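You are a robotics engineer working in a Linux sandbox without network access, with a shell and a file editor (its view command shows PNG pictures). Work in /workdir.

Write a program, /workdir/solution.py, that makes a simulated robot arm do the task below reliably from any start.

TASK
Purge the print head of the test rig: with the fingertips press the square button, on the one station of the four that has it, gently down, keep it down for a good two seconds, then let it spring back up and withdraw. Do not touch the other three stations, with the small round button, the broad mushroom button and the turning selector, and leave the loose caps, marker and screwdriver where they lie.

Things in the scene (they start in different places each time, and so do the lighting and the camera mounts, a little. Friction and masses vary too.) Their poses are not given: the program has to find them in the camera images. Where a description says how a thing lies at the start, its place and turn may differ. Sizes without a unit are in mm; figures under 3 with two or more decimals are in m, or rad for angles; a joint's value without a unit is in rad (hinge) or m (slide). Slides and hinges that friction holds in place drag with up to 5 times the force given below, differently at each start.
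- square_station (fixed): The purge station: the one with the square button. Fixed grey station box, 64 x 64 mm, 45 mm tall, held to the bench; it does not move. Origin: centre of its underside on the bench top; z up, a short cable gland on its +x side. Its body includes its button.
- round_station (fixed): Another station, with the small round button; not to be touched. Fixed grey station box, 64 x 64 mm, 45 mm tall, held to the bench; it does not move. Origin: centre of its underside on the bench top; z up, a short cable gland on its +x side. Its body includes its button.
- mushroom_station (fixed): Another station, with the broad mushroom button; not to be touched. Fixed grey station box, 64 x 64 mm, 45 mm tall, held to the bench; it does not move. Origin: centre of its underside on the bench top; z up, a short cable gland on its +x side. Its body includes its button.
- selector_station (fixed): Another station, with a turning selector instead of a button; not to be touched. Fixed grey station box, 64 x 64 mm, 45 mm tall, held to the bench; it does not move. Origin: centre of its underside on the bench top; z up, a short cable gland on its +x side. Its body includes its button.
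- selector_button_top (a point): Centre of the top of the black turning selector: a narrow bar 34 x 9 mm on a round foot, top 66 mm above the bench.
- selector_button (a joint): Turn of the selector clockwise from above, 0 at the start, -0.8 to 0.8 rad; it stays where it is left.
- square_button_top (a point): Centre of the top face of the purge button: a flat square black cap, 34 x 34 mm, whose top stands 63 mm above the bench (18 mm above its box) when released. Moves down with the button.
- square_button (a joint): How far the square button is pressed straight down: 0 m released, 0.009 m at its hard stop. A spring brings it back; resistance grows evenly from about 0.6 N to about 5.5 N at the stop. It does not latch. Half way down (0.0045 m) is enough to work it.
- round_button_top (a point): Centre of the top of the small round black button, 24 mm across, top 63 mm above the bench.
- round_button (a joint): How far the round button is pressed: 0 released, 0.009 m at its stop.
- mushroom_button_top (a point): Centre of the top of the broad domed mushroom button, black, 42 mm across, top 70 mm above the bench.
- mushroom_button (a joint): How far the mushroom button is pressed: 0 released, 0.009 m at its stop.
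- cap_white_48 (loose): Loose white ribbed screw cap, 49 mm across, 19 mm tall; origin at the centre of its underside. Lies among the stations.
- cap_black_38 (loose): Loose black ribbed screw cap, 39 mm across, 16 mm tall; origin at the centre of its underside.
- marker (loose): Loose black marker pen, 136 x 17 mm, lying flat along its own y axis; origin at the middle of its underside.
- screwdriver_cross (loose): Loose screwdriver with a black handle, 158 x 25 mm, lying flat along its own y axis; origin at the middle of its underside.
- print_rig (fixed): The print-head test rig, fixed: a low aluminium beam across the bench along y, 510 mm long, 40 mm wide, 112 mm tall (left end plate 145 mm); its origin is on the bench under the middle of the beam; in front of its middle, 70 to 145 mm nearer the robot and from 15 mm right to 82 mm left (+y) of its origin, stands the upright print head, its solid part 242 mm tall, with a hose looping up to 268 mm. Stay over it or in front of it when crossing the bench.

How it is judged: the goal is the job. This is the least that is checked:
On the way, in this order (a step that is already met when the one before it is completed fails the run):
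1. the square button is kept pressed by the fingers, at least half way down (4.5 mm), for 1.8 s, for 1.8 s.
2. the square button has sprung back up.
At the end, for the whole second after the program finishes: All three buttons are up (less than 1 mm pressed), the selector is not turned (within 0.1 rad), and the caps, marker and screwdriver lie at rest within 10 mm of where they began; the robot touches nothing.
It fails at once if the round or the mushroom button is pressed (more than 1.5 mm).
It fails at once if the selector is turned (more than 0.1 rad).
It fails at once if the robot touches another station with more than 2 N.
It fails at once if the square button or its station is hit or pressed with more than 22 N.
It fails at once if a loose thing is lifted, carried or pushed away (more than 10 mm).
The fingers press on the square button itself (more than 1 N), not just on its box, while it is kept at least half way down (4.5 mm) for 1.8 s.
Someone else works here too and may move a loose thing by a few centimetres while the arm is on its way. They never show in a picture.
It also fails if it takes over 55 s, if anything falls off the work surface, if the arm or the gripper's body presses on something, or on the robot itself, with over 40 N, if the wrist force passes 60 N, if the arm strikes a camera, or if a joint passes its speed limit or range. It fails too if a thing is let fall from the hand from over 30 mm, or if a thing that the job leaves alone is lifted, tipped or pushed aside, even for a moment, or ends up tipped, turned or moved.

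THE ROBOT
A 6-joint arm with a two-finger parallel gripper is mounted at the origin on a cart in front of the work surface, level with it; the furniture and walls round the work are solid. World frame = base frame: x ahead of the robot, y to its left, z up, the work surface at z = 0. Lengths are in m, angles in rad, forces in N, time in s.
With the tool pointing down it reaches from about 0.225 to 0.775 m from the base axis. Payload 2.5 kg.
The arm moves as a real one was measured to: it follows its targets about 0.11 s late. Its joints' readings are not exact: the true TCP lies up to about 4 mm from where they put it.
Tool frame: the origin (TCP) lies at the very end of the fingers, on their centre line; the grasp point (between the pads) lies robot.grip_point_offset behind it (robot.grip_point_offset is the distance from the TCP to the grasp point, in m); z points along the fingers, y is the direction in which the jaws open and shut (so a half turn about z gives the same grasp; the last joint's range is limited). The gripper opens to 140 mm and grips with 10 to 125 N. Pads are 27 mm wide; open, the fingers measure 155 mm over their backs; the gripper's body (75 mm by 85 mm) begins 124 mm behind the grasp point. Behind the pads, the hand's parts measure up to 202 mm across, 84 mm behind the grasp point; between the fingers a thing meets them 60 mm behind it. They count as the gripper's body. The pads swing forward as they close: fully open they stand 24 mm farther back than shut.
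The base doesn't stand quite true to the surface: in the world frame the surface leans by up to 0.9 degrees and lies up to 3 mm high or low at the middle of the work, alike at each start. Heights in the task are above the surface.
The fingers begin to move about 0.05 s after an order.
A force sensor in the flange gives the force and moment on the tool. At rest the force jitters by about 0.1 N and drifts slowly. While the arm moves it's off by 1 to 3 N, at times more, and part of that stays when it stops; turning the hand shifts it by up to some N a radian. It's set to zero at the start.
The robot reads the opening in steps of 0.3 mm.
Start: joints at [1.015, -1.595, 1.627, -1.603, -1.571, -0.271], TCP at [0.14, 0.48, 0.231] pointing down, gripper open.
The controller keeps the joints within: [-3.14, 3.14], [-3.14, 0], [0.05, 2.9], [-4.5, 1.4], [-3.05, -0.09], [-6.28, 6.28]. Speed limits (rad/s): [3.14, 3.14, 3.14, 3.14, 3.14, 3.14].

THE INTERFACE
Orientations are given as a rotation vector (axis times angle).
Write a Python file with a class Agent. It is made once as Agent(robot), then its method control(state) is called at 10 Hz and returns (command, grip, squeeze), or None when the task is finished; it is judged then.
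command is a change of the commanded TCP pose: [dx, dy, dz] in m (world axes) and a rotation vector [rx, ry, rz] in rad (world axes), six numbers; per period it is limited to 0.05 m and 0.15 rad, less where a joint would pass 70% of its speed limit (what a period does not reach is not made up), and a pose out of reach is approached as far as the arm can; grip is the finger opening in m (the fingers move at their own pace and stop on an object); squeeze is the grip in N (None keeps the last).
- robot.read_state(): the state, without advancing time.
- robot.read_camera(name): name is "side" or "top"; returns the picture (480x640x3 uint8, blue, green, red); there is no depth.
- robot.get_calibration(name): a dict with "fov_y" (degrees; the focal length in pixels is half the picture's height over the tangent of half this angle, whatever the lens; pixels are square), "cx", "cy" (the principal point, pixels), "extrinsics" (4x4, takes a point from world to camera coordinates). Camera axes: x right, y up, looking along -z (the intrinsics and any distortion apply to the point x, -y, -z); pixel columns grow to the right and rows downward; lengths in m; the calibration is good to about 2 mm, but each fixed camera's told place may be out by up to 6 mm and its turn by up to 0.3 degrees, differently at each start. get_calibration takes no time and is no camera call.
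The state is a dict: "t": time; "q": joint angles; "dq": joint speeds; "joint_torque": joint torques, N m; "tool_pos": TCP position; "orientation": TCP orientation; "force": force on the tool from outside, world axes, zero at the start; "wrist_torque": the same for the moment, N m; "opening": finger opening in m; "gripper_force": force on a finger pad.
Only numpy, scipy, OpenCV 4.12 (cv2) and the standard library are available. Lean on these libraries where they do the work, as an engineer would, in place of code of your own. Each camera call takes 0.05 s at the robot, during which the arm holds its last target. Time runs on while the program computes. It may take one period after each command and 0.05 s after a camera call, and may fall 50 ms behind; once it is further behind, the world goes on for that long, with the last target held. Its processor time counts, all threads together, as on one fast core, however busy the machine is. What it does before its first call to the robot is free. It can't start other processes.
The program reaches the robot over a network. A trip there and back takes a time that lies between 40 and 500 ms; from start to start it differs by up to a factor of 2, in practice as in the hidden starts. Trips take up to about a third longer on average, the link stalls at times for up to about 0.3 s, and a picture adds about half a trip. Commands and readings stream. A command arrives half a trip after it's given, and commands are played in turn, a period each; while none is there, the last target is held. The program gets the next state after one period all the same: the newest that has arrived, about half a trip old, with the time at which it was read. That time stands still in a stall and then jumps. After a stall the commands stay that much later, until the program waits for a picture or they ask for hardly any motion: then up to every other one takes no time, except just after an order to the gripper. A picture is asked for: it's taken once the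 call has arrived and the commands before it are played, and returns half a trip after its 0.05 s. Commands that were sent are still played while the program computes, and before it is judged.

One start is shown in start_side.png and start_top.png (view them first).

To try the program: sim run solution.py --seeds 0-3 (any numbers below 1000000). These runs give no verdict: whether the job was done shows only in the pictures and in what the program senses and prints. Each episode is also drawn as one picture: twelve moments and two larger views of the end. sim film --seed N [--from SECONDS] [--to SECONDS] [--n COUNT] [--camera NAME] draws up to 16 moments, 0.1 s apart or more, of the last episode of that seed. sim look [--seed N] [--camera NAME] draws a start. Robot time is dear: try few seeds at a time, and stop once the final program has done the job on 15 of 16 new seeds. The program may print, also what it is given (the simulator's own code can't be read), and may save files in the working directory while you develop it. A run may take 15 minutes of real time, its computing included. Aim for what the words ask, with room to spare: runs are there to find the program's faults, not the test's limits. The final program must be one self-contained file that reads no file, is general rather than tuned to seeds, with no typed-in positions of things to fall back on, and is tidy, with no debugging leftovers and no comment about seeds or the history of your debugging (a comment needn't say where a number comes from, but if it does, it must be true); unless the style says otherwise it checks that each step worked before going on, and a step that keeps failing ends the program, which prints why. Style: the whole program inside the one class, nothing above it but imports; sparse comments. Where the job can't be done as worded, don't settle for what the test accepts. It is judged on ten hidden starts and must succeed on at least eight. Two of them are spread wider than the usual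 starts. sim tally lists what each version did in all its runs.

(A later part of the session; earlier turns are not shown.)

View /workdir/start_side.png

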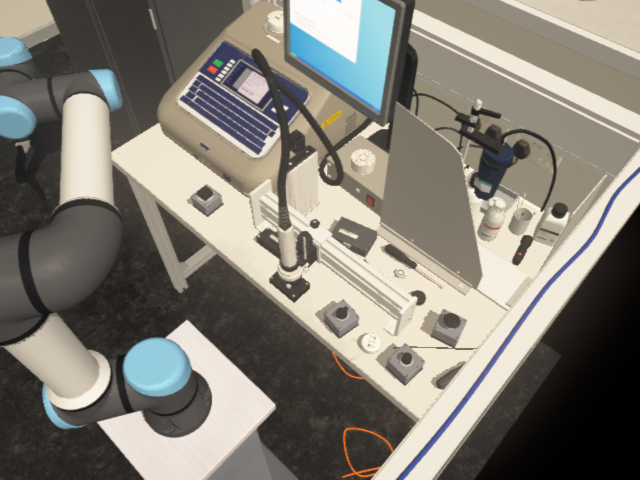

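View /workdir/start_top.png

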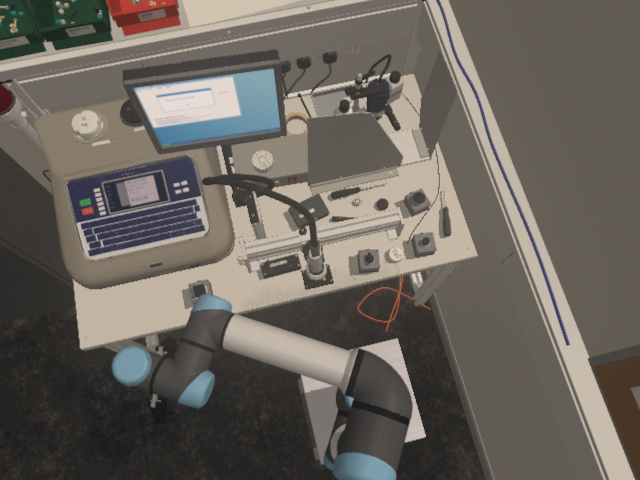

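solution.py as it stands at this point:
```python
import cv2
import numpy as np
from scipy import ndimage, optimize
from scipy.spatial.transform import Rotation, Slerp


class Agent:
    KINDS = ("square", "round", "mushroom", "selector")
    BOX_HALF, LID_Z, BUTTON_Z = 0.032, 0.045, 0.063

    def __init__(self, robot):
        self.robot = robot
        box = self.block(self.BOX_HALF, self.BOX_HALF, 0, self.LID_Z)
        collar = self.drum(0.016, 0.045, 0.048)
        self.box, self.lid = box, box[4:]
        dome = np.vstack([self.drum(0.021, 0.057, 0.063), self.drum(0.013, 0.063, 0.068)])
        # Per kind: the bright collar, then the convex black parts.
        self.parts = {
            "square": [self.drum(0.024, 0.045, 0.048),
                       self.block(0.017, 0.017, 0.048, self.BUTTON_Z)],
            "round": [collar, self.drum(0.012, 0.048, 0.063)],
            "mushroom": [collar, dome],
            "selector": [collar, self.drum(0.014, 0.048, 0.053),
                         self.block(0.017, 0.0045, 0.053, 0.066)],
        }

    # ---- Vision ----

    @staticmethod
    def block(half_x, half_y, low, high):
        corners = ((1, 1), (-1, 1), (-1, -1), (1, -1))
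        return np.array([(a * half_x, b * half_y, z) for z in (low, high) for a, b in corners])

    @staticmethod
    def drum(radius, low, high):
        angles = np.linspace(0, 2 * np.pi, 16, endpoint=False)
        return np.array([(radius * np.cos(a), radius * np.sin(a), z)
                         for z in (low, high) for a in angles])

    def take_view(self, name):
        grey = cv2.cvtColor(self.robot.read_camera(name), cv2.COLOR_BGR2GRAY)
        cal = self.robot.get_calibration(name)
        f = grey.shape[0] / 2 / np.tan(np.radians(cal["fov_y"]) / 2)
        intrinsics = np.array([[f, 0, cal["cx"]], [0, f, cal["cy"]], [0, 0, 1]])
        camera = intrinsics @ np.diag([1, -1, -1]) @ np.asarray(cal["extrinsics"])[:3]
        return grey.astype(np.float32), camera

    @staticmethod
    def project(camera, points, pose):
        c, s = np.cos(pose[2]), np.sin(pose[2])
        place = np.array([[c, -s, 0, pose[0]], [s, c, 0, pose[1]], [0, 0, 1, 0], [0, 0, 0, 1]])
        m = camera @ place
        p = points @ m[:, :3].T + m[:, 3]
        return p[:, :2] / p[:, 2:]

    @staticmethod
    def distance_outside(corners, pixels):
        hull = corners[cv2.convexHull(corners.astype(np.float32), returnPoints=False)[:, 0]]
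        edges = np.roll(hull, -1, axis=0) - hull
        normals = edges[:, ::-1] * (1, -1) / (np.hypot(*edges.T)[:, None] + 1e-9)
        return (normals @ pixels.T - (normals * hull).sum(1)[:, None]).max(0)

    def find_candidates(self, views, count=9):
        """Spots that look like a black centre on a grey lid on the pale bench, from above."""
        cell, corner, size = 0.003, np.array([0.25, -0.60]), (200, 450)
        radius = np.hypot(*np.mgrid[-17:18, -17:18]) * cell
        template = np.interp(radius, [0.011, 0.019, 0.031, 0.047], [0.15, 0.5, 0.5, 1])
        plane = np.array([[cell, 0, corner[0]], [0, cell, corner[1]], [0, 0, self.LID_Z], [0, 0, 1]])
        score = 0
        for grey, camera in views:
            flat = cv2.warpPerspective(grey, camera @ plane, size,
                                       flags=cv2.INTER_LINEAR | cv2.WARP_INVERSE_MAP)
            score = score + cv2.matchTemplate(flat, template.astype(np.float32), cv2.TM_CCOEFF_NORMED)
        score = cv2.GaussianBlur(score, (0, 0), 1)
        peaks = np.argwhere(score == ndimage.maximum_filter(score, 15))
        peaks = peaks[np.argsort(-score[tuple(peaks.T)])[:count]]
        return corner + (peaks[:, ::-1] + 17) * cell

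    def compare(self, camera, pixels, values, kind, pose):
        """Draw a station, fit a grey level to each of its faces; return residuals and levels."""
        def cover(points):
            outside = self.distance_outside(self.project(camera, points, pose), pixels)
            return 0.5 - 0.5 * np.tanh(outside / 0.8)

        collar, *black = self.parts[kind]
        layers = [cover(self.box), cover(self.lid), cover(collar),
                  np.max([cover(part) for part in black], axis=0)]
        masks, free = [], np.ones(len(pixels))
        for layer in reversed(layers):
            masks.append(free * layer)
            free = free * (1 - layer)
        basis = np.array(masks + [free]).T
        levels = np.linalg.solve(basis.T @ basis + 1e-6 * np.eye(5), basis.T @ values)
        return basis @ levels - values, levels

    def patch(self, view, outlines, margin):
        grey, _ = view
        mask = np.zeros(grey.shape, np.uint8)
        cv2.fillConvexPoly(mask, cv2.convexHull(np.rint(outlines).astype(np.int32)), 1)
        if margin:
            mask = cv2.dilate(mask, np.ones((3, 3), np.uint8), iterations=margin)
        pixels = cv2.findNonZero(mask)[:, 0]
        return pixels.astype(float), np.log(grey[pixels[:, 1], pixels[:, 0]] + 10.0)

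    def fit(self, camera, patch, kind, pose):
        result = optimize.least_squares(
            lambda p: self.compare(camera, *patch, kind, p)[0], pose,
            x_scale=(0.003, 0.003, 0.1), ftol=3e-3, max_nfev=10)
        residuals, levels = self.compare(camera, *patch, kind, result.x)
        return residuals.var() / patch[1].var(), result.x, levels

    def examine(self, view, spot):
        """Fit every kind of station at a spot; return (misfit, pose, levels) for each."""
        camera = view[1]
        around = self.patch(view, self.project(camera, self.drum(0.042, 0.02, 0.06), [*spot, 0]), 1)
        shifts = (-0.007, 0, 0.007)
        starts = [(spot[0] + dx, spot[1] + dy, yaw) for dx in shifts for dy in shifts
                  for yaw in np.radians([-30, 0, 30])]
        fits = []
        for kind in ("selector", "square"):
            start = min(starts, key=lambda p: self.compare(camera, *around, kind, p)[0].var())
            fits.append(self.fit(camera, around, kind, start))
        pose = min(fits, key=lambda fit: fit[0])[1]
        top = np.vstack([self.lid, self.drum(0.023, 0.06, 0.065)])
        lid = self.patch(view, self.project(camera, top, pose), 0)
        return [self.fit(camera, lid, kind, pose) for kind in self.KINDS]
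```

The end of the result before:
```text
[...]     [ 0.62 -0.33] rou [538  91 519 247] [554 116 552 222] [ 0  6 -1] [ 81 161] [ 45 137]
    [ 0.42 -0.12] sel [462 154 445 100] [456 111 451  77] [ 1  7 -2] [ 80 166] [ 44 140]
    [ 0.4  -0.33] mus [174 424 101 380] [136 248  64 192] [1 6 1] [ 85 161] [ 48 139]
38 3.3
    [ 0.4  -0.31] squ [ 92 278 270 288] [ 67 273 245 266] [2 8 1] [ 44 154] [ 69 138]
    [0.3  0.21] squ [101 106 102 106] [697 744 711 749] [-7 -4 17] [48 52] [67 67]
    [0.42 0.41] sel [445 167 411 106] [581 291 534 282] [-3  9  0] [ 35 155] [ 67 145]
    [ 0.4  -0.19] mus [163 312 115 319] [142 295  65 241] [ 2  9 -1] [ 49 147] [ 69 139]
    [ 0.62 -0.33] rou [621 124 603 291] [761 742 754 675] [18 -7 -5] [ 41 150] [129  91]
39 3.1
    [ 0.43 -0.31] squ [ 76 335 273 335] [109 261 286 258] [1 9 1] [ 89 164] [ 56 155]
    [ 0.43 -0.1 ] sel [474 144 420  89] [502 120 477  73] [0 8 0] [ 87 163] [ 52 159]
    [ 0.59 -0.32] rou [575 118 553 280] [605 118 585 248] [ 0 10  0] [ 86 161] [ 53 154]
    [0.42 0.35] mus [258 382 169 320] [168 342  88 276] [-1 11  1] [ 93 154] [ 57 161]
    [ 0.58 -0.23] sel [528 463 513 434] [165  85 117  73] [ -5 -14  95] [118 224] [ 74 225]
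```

```bash
cd /workdir; python3 - <<'E'
s=open('solution.py').read()
s=s[:s.index("    def examine")]
s=s.replace('''    BOX_HALF, LID_Z, BUTTON_Z = 0.032, 0.045, 0.063
''','''    BOX_HALF, LID_Z, BUTTON_Z = 0.032, 0.045, 0.063
    CROSS_RADIUS, CROSS_Z = 0.28, 0.31  # both in front of and above the print head
    CLEAR_Z, HOVER_Z = 0.20, 0.085
    LEDGE_Y = -0.45  # the ledge along the right wall, at wrist height
    PERIOD = 0.1
''')
s=s.replace('''        }

    # ---- Vision''','''        }
        self.state = self.position = self.rotation = None
        self.job = self.run()

    def control(self, state):
        self.state = state
        if self.position is None:
            self.sync()
        command = next(self.job, None)
        return None if command is None else (command, 0.0, 40.0)

    # ---- Vision''')
s+='''    def fit_box(self, view, spot):
        camera = view[1]
        around = self.patch(view, self.project(camera, self.drum(0.042, 0.02, 0.06), [*spot, 0]), 1)
        shifts = (-0.007, 0, 0.007)
        starts = [(spot[0] + dx, spot[1] + dy, yaw) for dx in shifts for dy in shifts
                  for yaw in np.radians([-30, 0, 30])]
        fits = []
        for kind in ("selector", "square"):
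            start = min(starts, key=lambda p: self.compare(camera, *around, kind, p)[0].var())
            fits.append(self.fit(camera, around, kind, start))
        return min(fits, key=lambda fit: fit[0])[1]

    def fit_buttons(self, view, starts):
        """Fit each kind of button on the lid alone, where shadows on the bench do not matter."""
        camera = view[1]
        top = np.vstack([self.lid, self.drum(0.023, 0.06, 0.065)])
        tries = []
        for pose in starts:
            lid = self.patch(view, self.project(camera, top, pose), 0)
            tries.append([self.fit(camera, lid, kind, pose) for kind in self.KINDS])
        return min(tries, key=lambda fits: min(fit[0] for fit in fits))

    def find_square(self):
        views = [self.take_view(name) for name in ("side", "top")]
        found = []
        for spot in self.find_candidates(views):
            starts = [self.fit_box(view, spot) for view in views]
            fits = [self.fit_buttons(view, starts) for view in views]
            misfit = np.array([[fit[0] for fit in row] for row in fits])
            places = np.array([row[0][1][:2] for row in fits])
            lead = misfit.sum(0)[1:].min() - misfit.sum(0)[0]
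            if lead > 0.05 and misfit[:, 0].max() < 0.4 and np.linalg.norm(places[0] - places[1]) < 0.03:
                found.append((lead, places.mean(0)))
                print(misfit.round(2), places)
        return max(found, key=lambda item: item[0])[1] if found else None

    # ---- Motion ----

    def sync(self):
        self.position = np.array(self.state["tool_pos"])
        self.rotation = Rotation.from_rotvec(self.state["orientation"])

    def step(self, position, rotation):
        command = np.r_[position - self.position, (rotation * self.rotation.inv()).as_rotvec()]
        self.position, self.rotation = np.array(position), rotation
        return command

    def wait(self, seconds):
        for _ in range(round(seconds / self.PERIOD)):
            yield np.zeros(6)

    def settle(self):
        for _ in range(25):
            error = np.linalg.norm(self.state["tool_pos"] - self.position)
            if error < 0.001 and np.abs(self.state["dq"]).max() < 0.01:
                return True
            yield np.zeros(6)
        return False

    def move(self, goal, rotation, speed=0.25):
        """Sweep smoothly to a pose, interpolating in cylinder coordinates round the base."""
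        a, b = (np.array([np.hypot(x, y), np.arctan2(y, x), z]) for x, y, z in (self.position, goal))
        length = np.linalg.norm((b - a) * (1, max(a[0], b[0]), 1))
        turn = (rotation * self.rotation.inv()).magnitude() + abs(b[1] - a[1])
        count = int(max(length / speed, turn / 1.2, 0.5) / self.PERIOD) + 1
        turning = Slerp([0, 1], Rotation.concatenate([self.rotation, rotation]))
        for share in (1 - np.cos(np.linspace(0, np.pi, count + 1)[1:])) / 2:
            r, angle, z = a + share * (b - a)
            yield self.step(np.array([r * np.cos(angle), r * np.sin(angle), z]), turning(share))

    def hand_rotation(self, place):
        """Narrow side to the print head mid-bench; near the wall, lean until the wrist clears it."""
        away = np.array([-0.4, 0.92, 0]) / np.hypot(0.4, 0.92)
        jaws = np.array([1.0, 0, 0]) if abs(place[1]) < 0.18 else away
        hand_length, sideways, back, housing = 0.344, 0.133, 0.1, 0.065
        for lean in np.arange(0, 0.27, 0.01):
            wrist = place + hand_length * np.sin(lean) * away[:2]
            reach = np.linalg.norm(wrist)
            pan = np.arctan2(wrist[1], wrist[0]) - np.arcsin(sideways / reach)
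            if (np.sqrt(reach ** 2 - sideways ** 2) - back) * np.sin(pan) - housing > self.LEDGE_Y + 0.03:
                break
        down = np.array([0, 0, -1.0])
        tilt = Rotation.from_rotvec(lean * np.cross(away, down))
        options = [tilt * Rotation.from_matrix(np.c_[np.cross(y, down), y, down]) for y in (jaws, -jaws)]
        return min(options, key=lambda r: (r * self.rotation.inv()).magnitude())

    def run(self):
        angle = np.arctan2(self.position[1], self.position[0]) + 0.3
        yield from self.move([0.34 * np.cos(angle), 0.34 * np.sin(angle), self.CROSS_Z], self.rotation)
        print((yield from self.settle()), self.state["t"])
        place = self.find_square()
        rotation = self.hand_rotation(place)
        print(place, rotation.as_matrix()[:,2], self.robot.read_state()["t"])
        yield from self.move([*(place * self.CROSS_RADIUS / np.linalg.norm(place)), self.CROSS_Z], rotation)
        yield from self.move([*place, self.CLEAR_Z], rotation)
        yield from self.move([*place, self.HOVER_Z], rotation, 0.1)
        print((yield from self.settle()), self.state["t"], self.state["tool_pos"]-self.position)
        yield from self.press()
        yield from self.move([*place, self.CLEAR_Z], rotation, 0.1)
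        yield from self.settle()
'''
open('solution.py','w').write(s)
open('exp.py','w').write(s.replace("        command = next(","        self.log.append([state['t'],self.position[2],*state['tool_pos'],*state['force'],*state['wrist_torque'],state['opening']])\n        command = next(").replace("self.job =","self.log=[]; self.job =")+'''        np.save('/workdir/data/log_%.3f_%.3f.npy'%tuple(place),self.log)

    def press(self):
        yield from self.wait(1)
        base=self.state["force"][2]
        while self.state["force"][2]-base<7 and self.position[2]>0.04:
            lead=self.state["tool_pos"][2]-self.position[2]
            rate=0.0006 if self.state["force"][2]-base<3.5 else 0.00012
            yield self.step(self.position-[0,0,rate if lead<0.003 else 0],self.rotation)
        yield from self.wait(1)
        import cv2
        cv2.imwrite('/workdir/data/press_%.3f.png'%self.position[0],np.hstack([self.robot.read_camera(n) for n in ('side','top')]))
        for i in range(6):
            yield self.step(self.position+[0,0,.002],self.rotation)
            yield from self.wait(1)
''')
E
sim run exp.py --seeds 18; sim run exp.py --seeds 5; ls data | grep -v '^l_'
```

```text
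seed 18: ran (29.93 s, 2.31 s of it while the program computed)
  peaks (forces smoothed over 0.04 s; joint_speed as a share of its limit): {'wrist_N': 9.66, 'joint_speed': 0.36}
  printed:
    True 1.35
    [[0.08 0.24 0.16 0.28]
     [0.09 0.19 0.18 0.2 ]] [[ 0.57886225 -0.35616258]
     [ 0.57819307 -0.35310009]]
    [ 0.57852766 -0.35463133] [ 0.04377148 -0.10067439 -0.9939561 ] 4.0917
    True 10.2833 [-4.10116303e-05  3.22943242e-05  4.14259027e-05]
seed 18 drawn, picture: /workdir/pics/film_5_18.png
1 run
seed 5: ran (26.97 s, 1.78 s of it while the program computed)
  peaks (forces smoothed over 0.04 s; joint_speed as a share of its limit): {'wrist_N': 11.47, 'joint_speed': 0.43}
  printed:
    True 1.4583
    [[0.1  0.26 0.22 0.27]
     [0.11 0.27 0.29 0.27]] [[ 0.41272122 -0.08902381]
     [ 0.41004234 -0.09219322]]
    [ 0.41138178 -0.09060852] [ 0.  0. -1.] 3.6333
    True 8.4417 [-3.29855406e-05  1.67507453e-05  2.89503156e-05]
seed 5 drawn, picture: /workdir/pics/film_6_5.png
1 run
log_0.411_-0.091.npy
log_0.579_-0.355.npy
p_1799215321.553.pkl
p_1799215322.198.pkl
p_1799215322.204.pkl
p_1799215322.718.pkl
press_0.411.png
press_0.579.png
```

View /workdir/pics/film_5_18.png

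```bash
cd /workdir; python3 -c "
import numpy as np,glob,cv2
np.set_printoptions(suppress=True,linewidth=150,precision=2)
for f in sorted(glob.glob('data/log*')):
  L=np.load(f);print(f)
  i=np.argmax(L[:,4]<.1)
  print(np.c_[L[:,0],L[:,1]*1e3,L[:,4]*1e3,L[:,5:8],L[:,11]*1e3][i:-20][::1 if '411' in f else 2])
cv2.imwrite('m.png',np.vstack([cv2.resize(np.hstack([(a:=cv2.imread(f))[150:450,250:550],a[120:420,890:1190]]),None,fx=2.5,fy=2.5,interpolation=2) for f in sorted(glob.glob('data/press*'))]))
"
```

View /workdir/m.png

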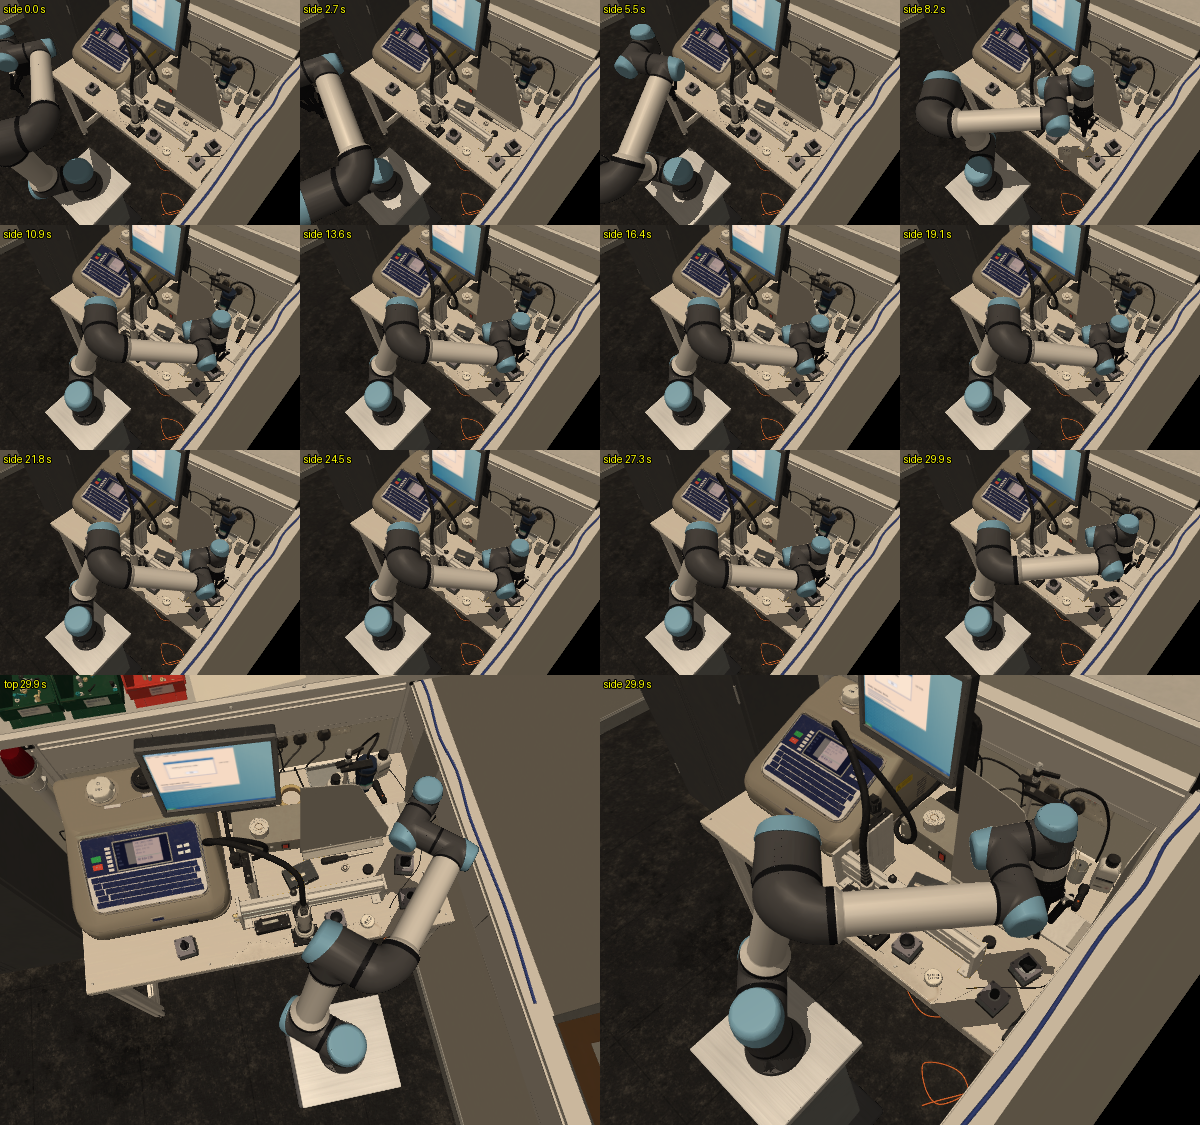

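```text
data/log_0.411_-0.091.npy
[[ 8.14 85.   92.33 ... -0.39 -0.28  0.  ]
 [ 8.24 85.   87.3  ... -0.48 -0.46  0.  ]
 [ 8.34 85.   85.35 ... -0.41  0.07  0.  ]
 ...
 [23.38 67.6  67.6  ... -0.5  -0.27  0.  ]
 [23.48 67.6  67.6  ... -0.74 -0.27  0.  ]
 [23.57 67.6  67.6  ... -0.79 -0.12  0.  ]]
data/log_0.579_-0.355.npy
[[ 9.99 85.   94.71  1.57  0.69 -0.34  0.  ]
 [10.19 85.   85.6   1.69  0.5  -0.34  0.  ]
 [10.39 85.   84.99  1.26  0.84  0.49  0.  ]
 [10.59 85.   85.    1.13  0.77  0.33  0.  ]
 [10.79 85.   85.    1.09  0.7   0.43  0.  ]
 [10.98 85.   85.    1.15  0.65  0.14  0.  ]
 [11.18 85.   85.    1.34  0.65  0.02  0.  ]
 [11.39 84.4  85.    1.36  0.67 -0.01  0.  ]
 [11.59 83.2  84.5   1.15  0.89  0.28  0.  ]
 [11.79 82.   83.3   1.24  0.45  0.08  0.  ]
 [11.99 80.8  82.1   1.31  0.25  0.08  0.  ]
 [12.19 79.6  80.9   1.55  0.2   0.22  0.  ]
 [12.39 78.4  79.71  0.83  0.64 -0.17  0.  ]
 [12.58 77.2  78.56  1.07  0.59 -0.04  0.  ]
 [12.79 76.   77.3   0.95  0.53 -0.48  0.  ]
 [12.99 74.8  76.11  1.29  0.08  0.51  0.  ]
 [13.18 73.6  74.95  1.62 -0.36  0.3   0.  ]
 [13.36 72.4  73.91  1.11 -0.02  0.45  0.  ]
 [13.58 71.2  72.55  0.82  0.09  0.61  0.  ]
 [13.79 70.   71.31  0.63  0.19  0.11  0.  ]
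 [13.98 68.8  70.15  1.23  0.22  0.25  0.  ]
 [14.19 67.6  68.9   1.19 -0.51  0.14  0.  ]
 [14.39 66.4  67.7   1.47 -0.3   0.19  0.  ]
 [14.58 65.2  66.55  1.72  0.1   0.15  0.  ]
 [14.79 64.   65.31  1.15  0.69 -0.5   0.  ]
 [14.99 62.8  64.11  0.81  0.3   0.01  0.  ]
 [15.19 61.6  62.92  0.88  0.32  0.69  0.  ]
 [15.39 60.4  61.79  0.47  0.33  0.99  0.  ]
 [15.59 59.2  60.63  0.24  0.82  1.89  0.  ]
 [15.79 58.   59.48  0.07  1.48  3.01  0.  ]
 [15.99 56.8  58.33 -0.2   1.66  3.62  0.  ]
 [16.19 56.08 57.17  0.08  2.41  4.41  0.  ]
 [16.39 55.84 56.41 -0.57  2.1   4.7   0.  ]
 [16.59 55.6  56.17 -0.59  1.8   4.79  0.  ]
 [16.79 55.36 55.94 -0.74  1.97  4.83  0.  ]
 [16.98 55.12 55.73 -1.01  1.93  4.6   0.  ]
 [17.19 54.88 55.48 -0.6   2.33  5.17  0.  ]
 [17.39 54.64 55.25 -0.85  2.14  5.35  0.  ]
 [17.59 54.4  55.02 -0.8   2.67  5.42  0.  ]
 [17.79 54.16 54.79 -1.08  2.6   5.7   0.  ]
 [17.99 53.92 54.56 -0.79  2.47  5.69  0.  ]
 [18.19 53.68 54.32 -0.49  2.33  5.95  0.  ]
 [18.39 53.44 54.09 -0.88  2.18  5.88  0.  ]
 [18.59 53.2  53.86 -1.03  2.09  6.07  0.  ]
 [18.79 52.96 53.69 -1.55  2.54  7.39  0.  ]
 [18.99 52.96 53.59 -2.51  3.1   8.82  0.  ]
 [19.19 52.96 53.59 -2.38  3.38  9.33  0.  ]
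 [19.39 52.96 53.6  -2.09  3.07  9.49  0.  ]
 [19.58 52.96 53.59 -2.35  3.25  9.02  0.  ]
 [19.79 52.96 53.59 -2.08  3.35  9.33  0.  ]
 [20.42 54.96 53.81 -0.95  2.62  6.03  0.  ]
 [20.62 54.96 55.26 -1.03  2.41  4.99  0.  ]
 [20.82 54.96 55.3  -0.46  2.31  5.03  0.  ]
 [21.01 54.96 55.29 -0.69  2.19  4.93  0.  ]
 [21.22 54.96 55.29 -0.83  2.2   4.54  0.  ]
 [21.42 56.96 55.29 -0.49  2.43  4.89  0.  ]
 [21.61 56.96 56.65 -0.51  2.26  3.79  0.  ]
 [21.82 56.96 57.22  0.18  1.49  3.77  0.  ]
 [22.02 56.96 57.22  0.2   1.64  3.65  0.  ]
 [22.22 56.96 57.22  0.05  1.93  3.82  0.  ]
 [22.42 56.96 57.22  0.41  2.13  3.68  0.  ]
 [22.62 58.96 57.4   0.55  1.57  3.03  0.  ]
 [22.82 58.96 59.09  0.22  1.63  1.74  0.  ]
 [23.02 58.96 59.15  0.52  1.19  1.86  0.  ]
 [23.22 58.96 59.14  0.72  0.85  1.89  0.  ]
 [23.42 58.96 59.14  0.46  1.1   1.98  0.  ]
 [23.62 60.96 59.14  0.31  1.18  1.9   0.  ]
 [23.81 60.96 60.51  0.67  0.73  1.98  0.  ]
 [24.02 60.96 61.07  1.3   0.77  1.12  0.  ]
 [24.2  60.96 61.07  1.13  0.71  1.    0.  ]
 [24.42 60.96 61.07  1.47  0.57  1.34  0.  ]
 [24.62 60.96 61.07  1.4   0.58  1.14  0.  ]
 [24.82 62.96 61.26  1.61  0.69  0.85  0.  ]
 [25.02 62.96 62.95  2.13  0.6   0.2   0.  ]
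 [25.22 62.96 62.99  2.43  0.47 -0.24  0.  ]
 [25.41 62.96 62.99  2.06  0.67  0.03  0.  ]
 [25.61 62.96 62.99  2.05  0.67  0.07  0.  ]
 [25.82 64.96 63.    2.48  0.42 -0.07  0.  ]
 [26.02 64.96 64.45  2.31  0.58 -0.12  0.  ]
 [26.22 64.96 64.95  1.47  0.96 -0.23  0.  ]
 [26.42 64.96 64.96  1.78  0.49 -0.44  0.  ]]
```

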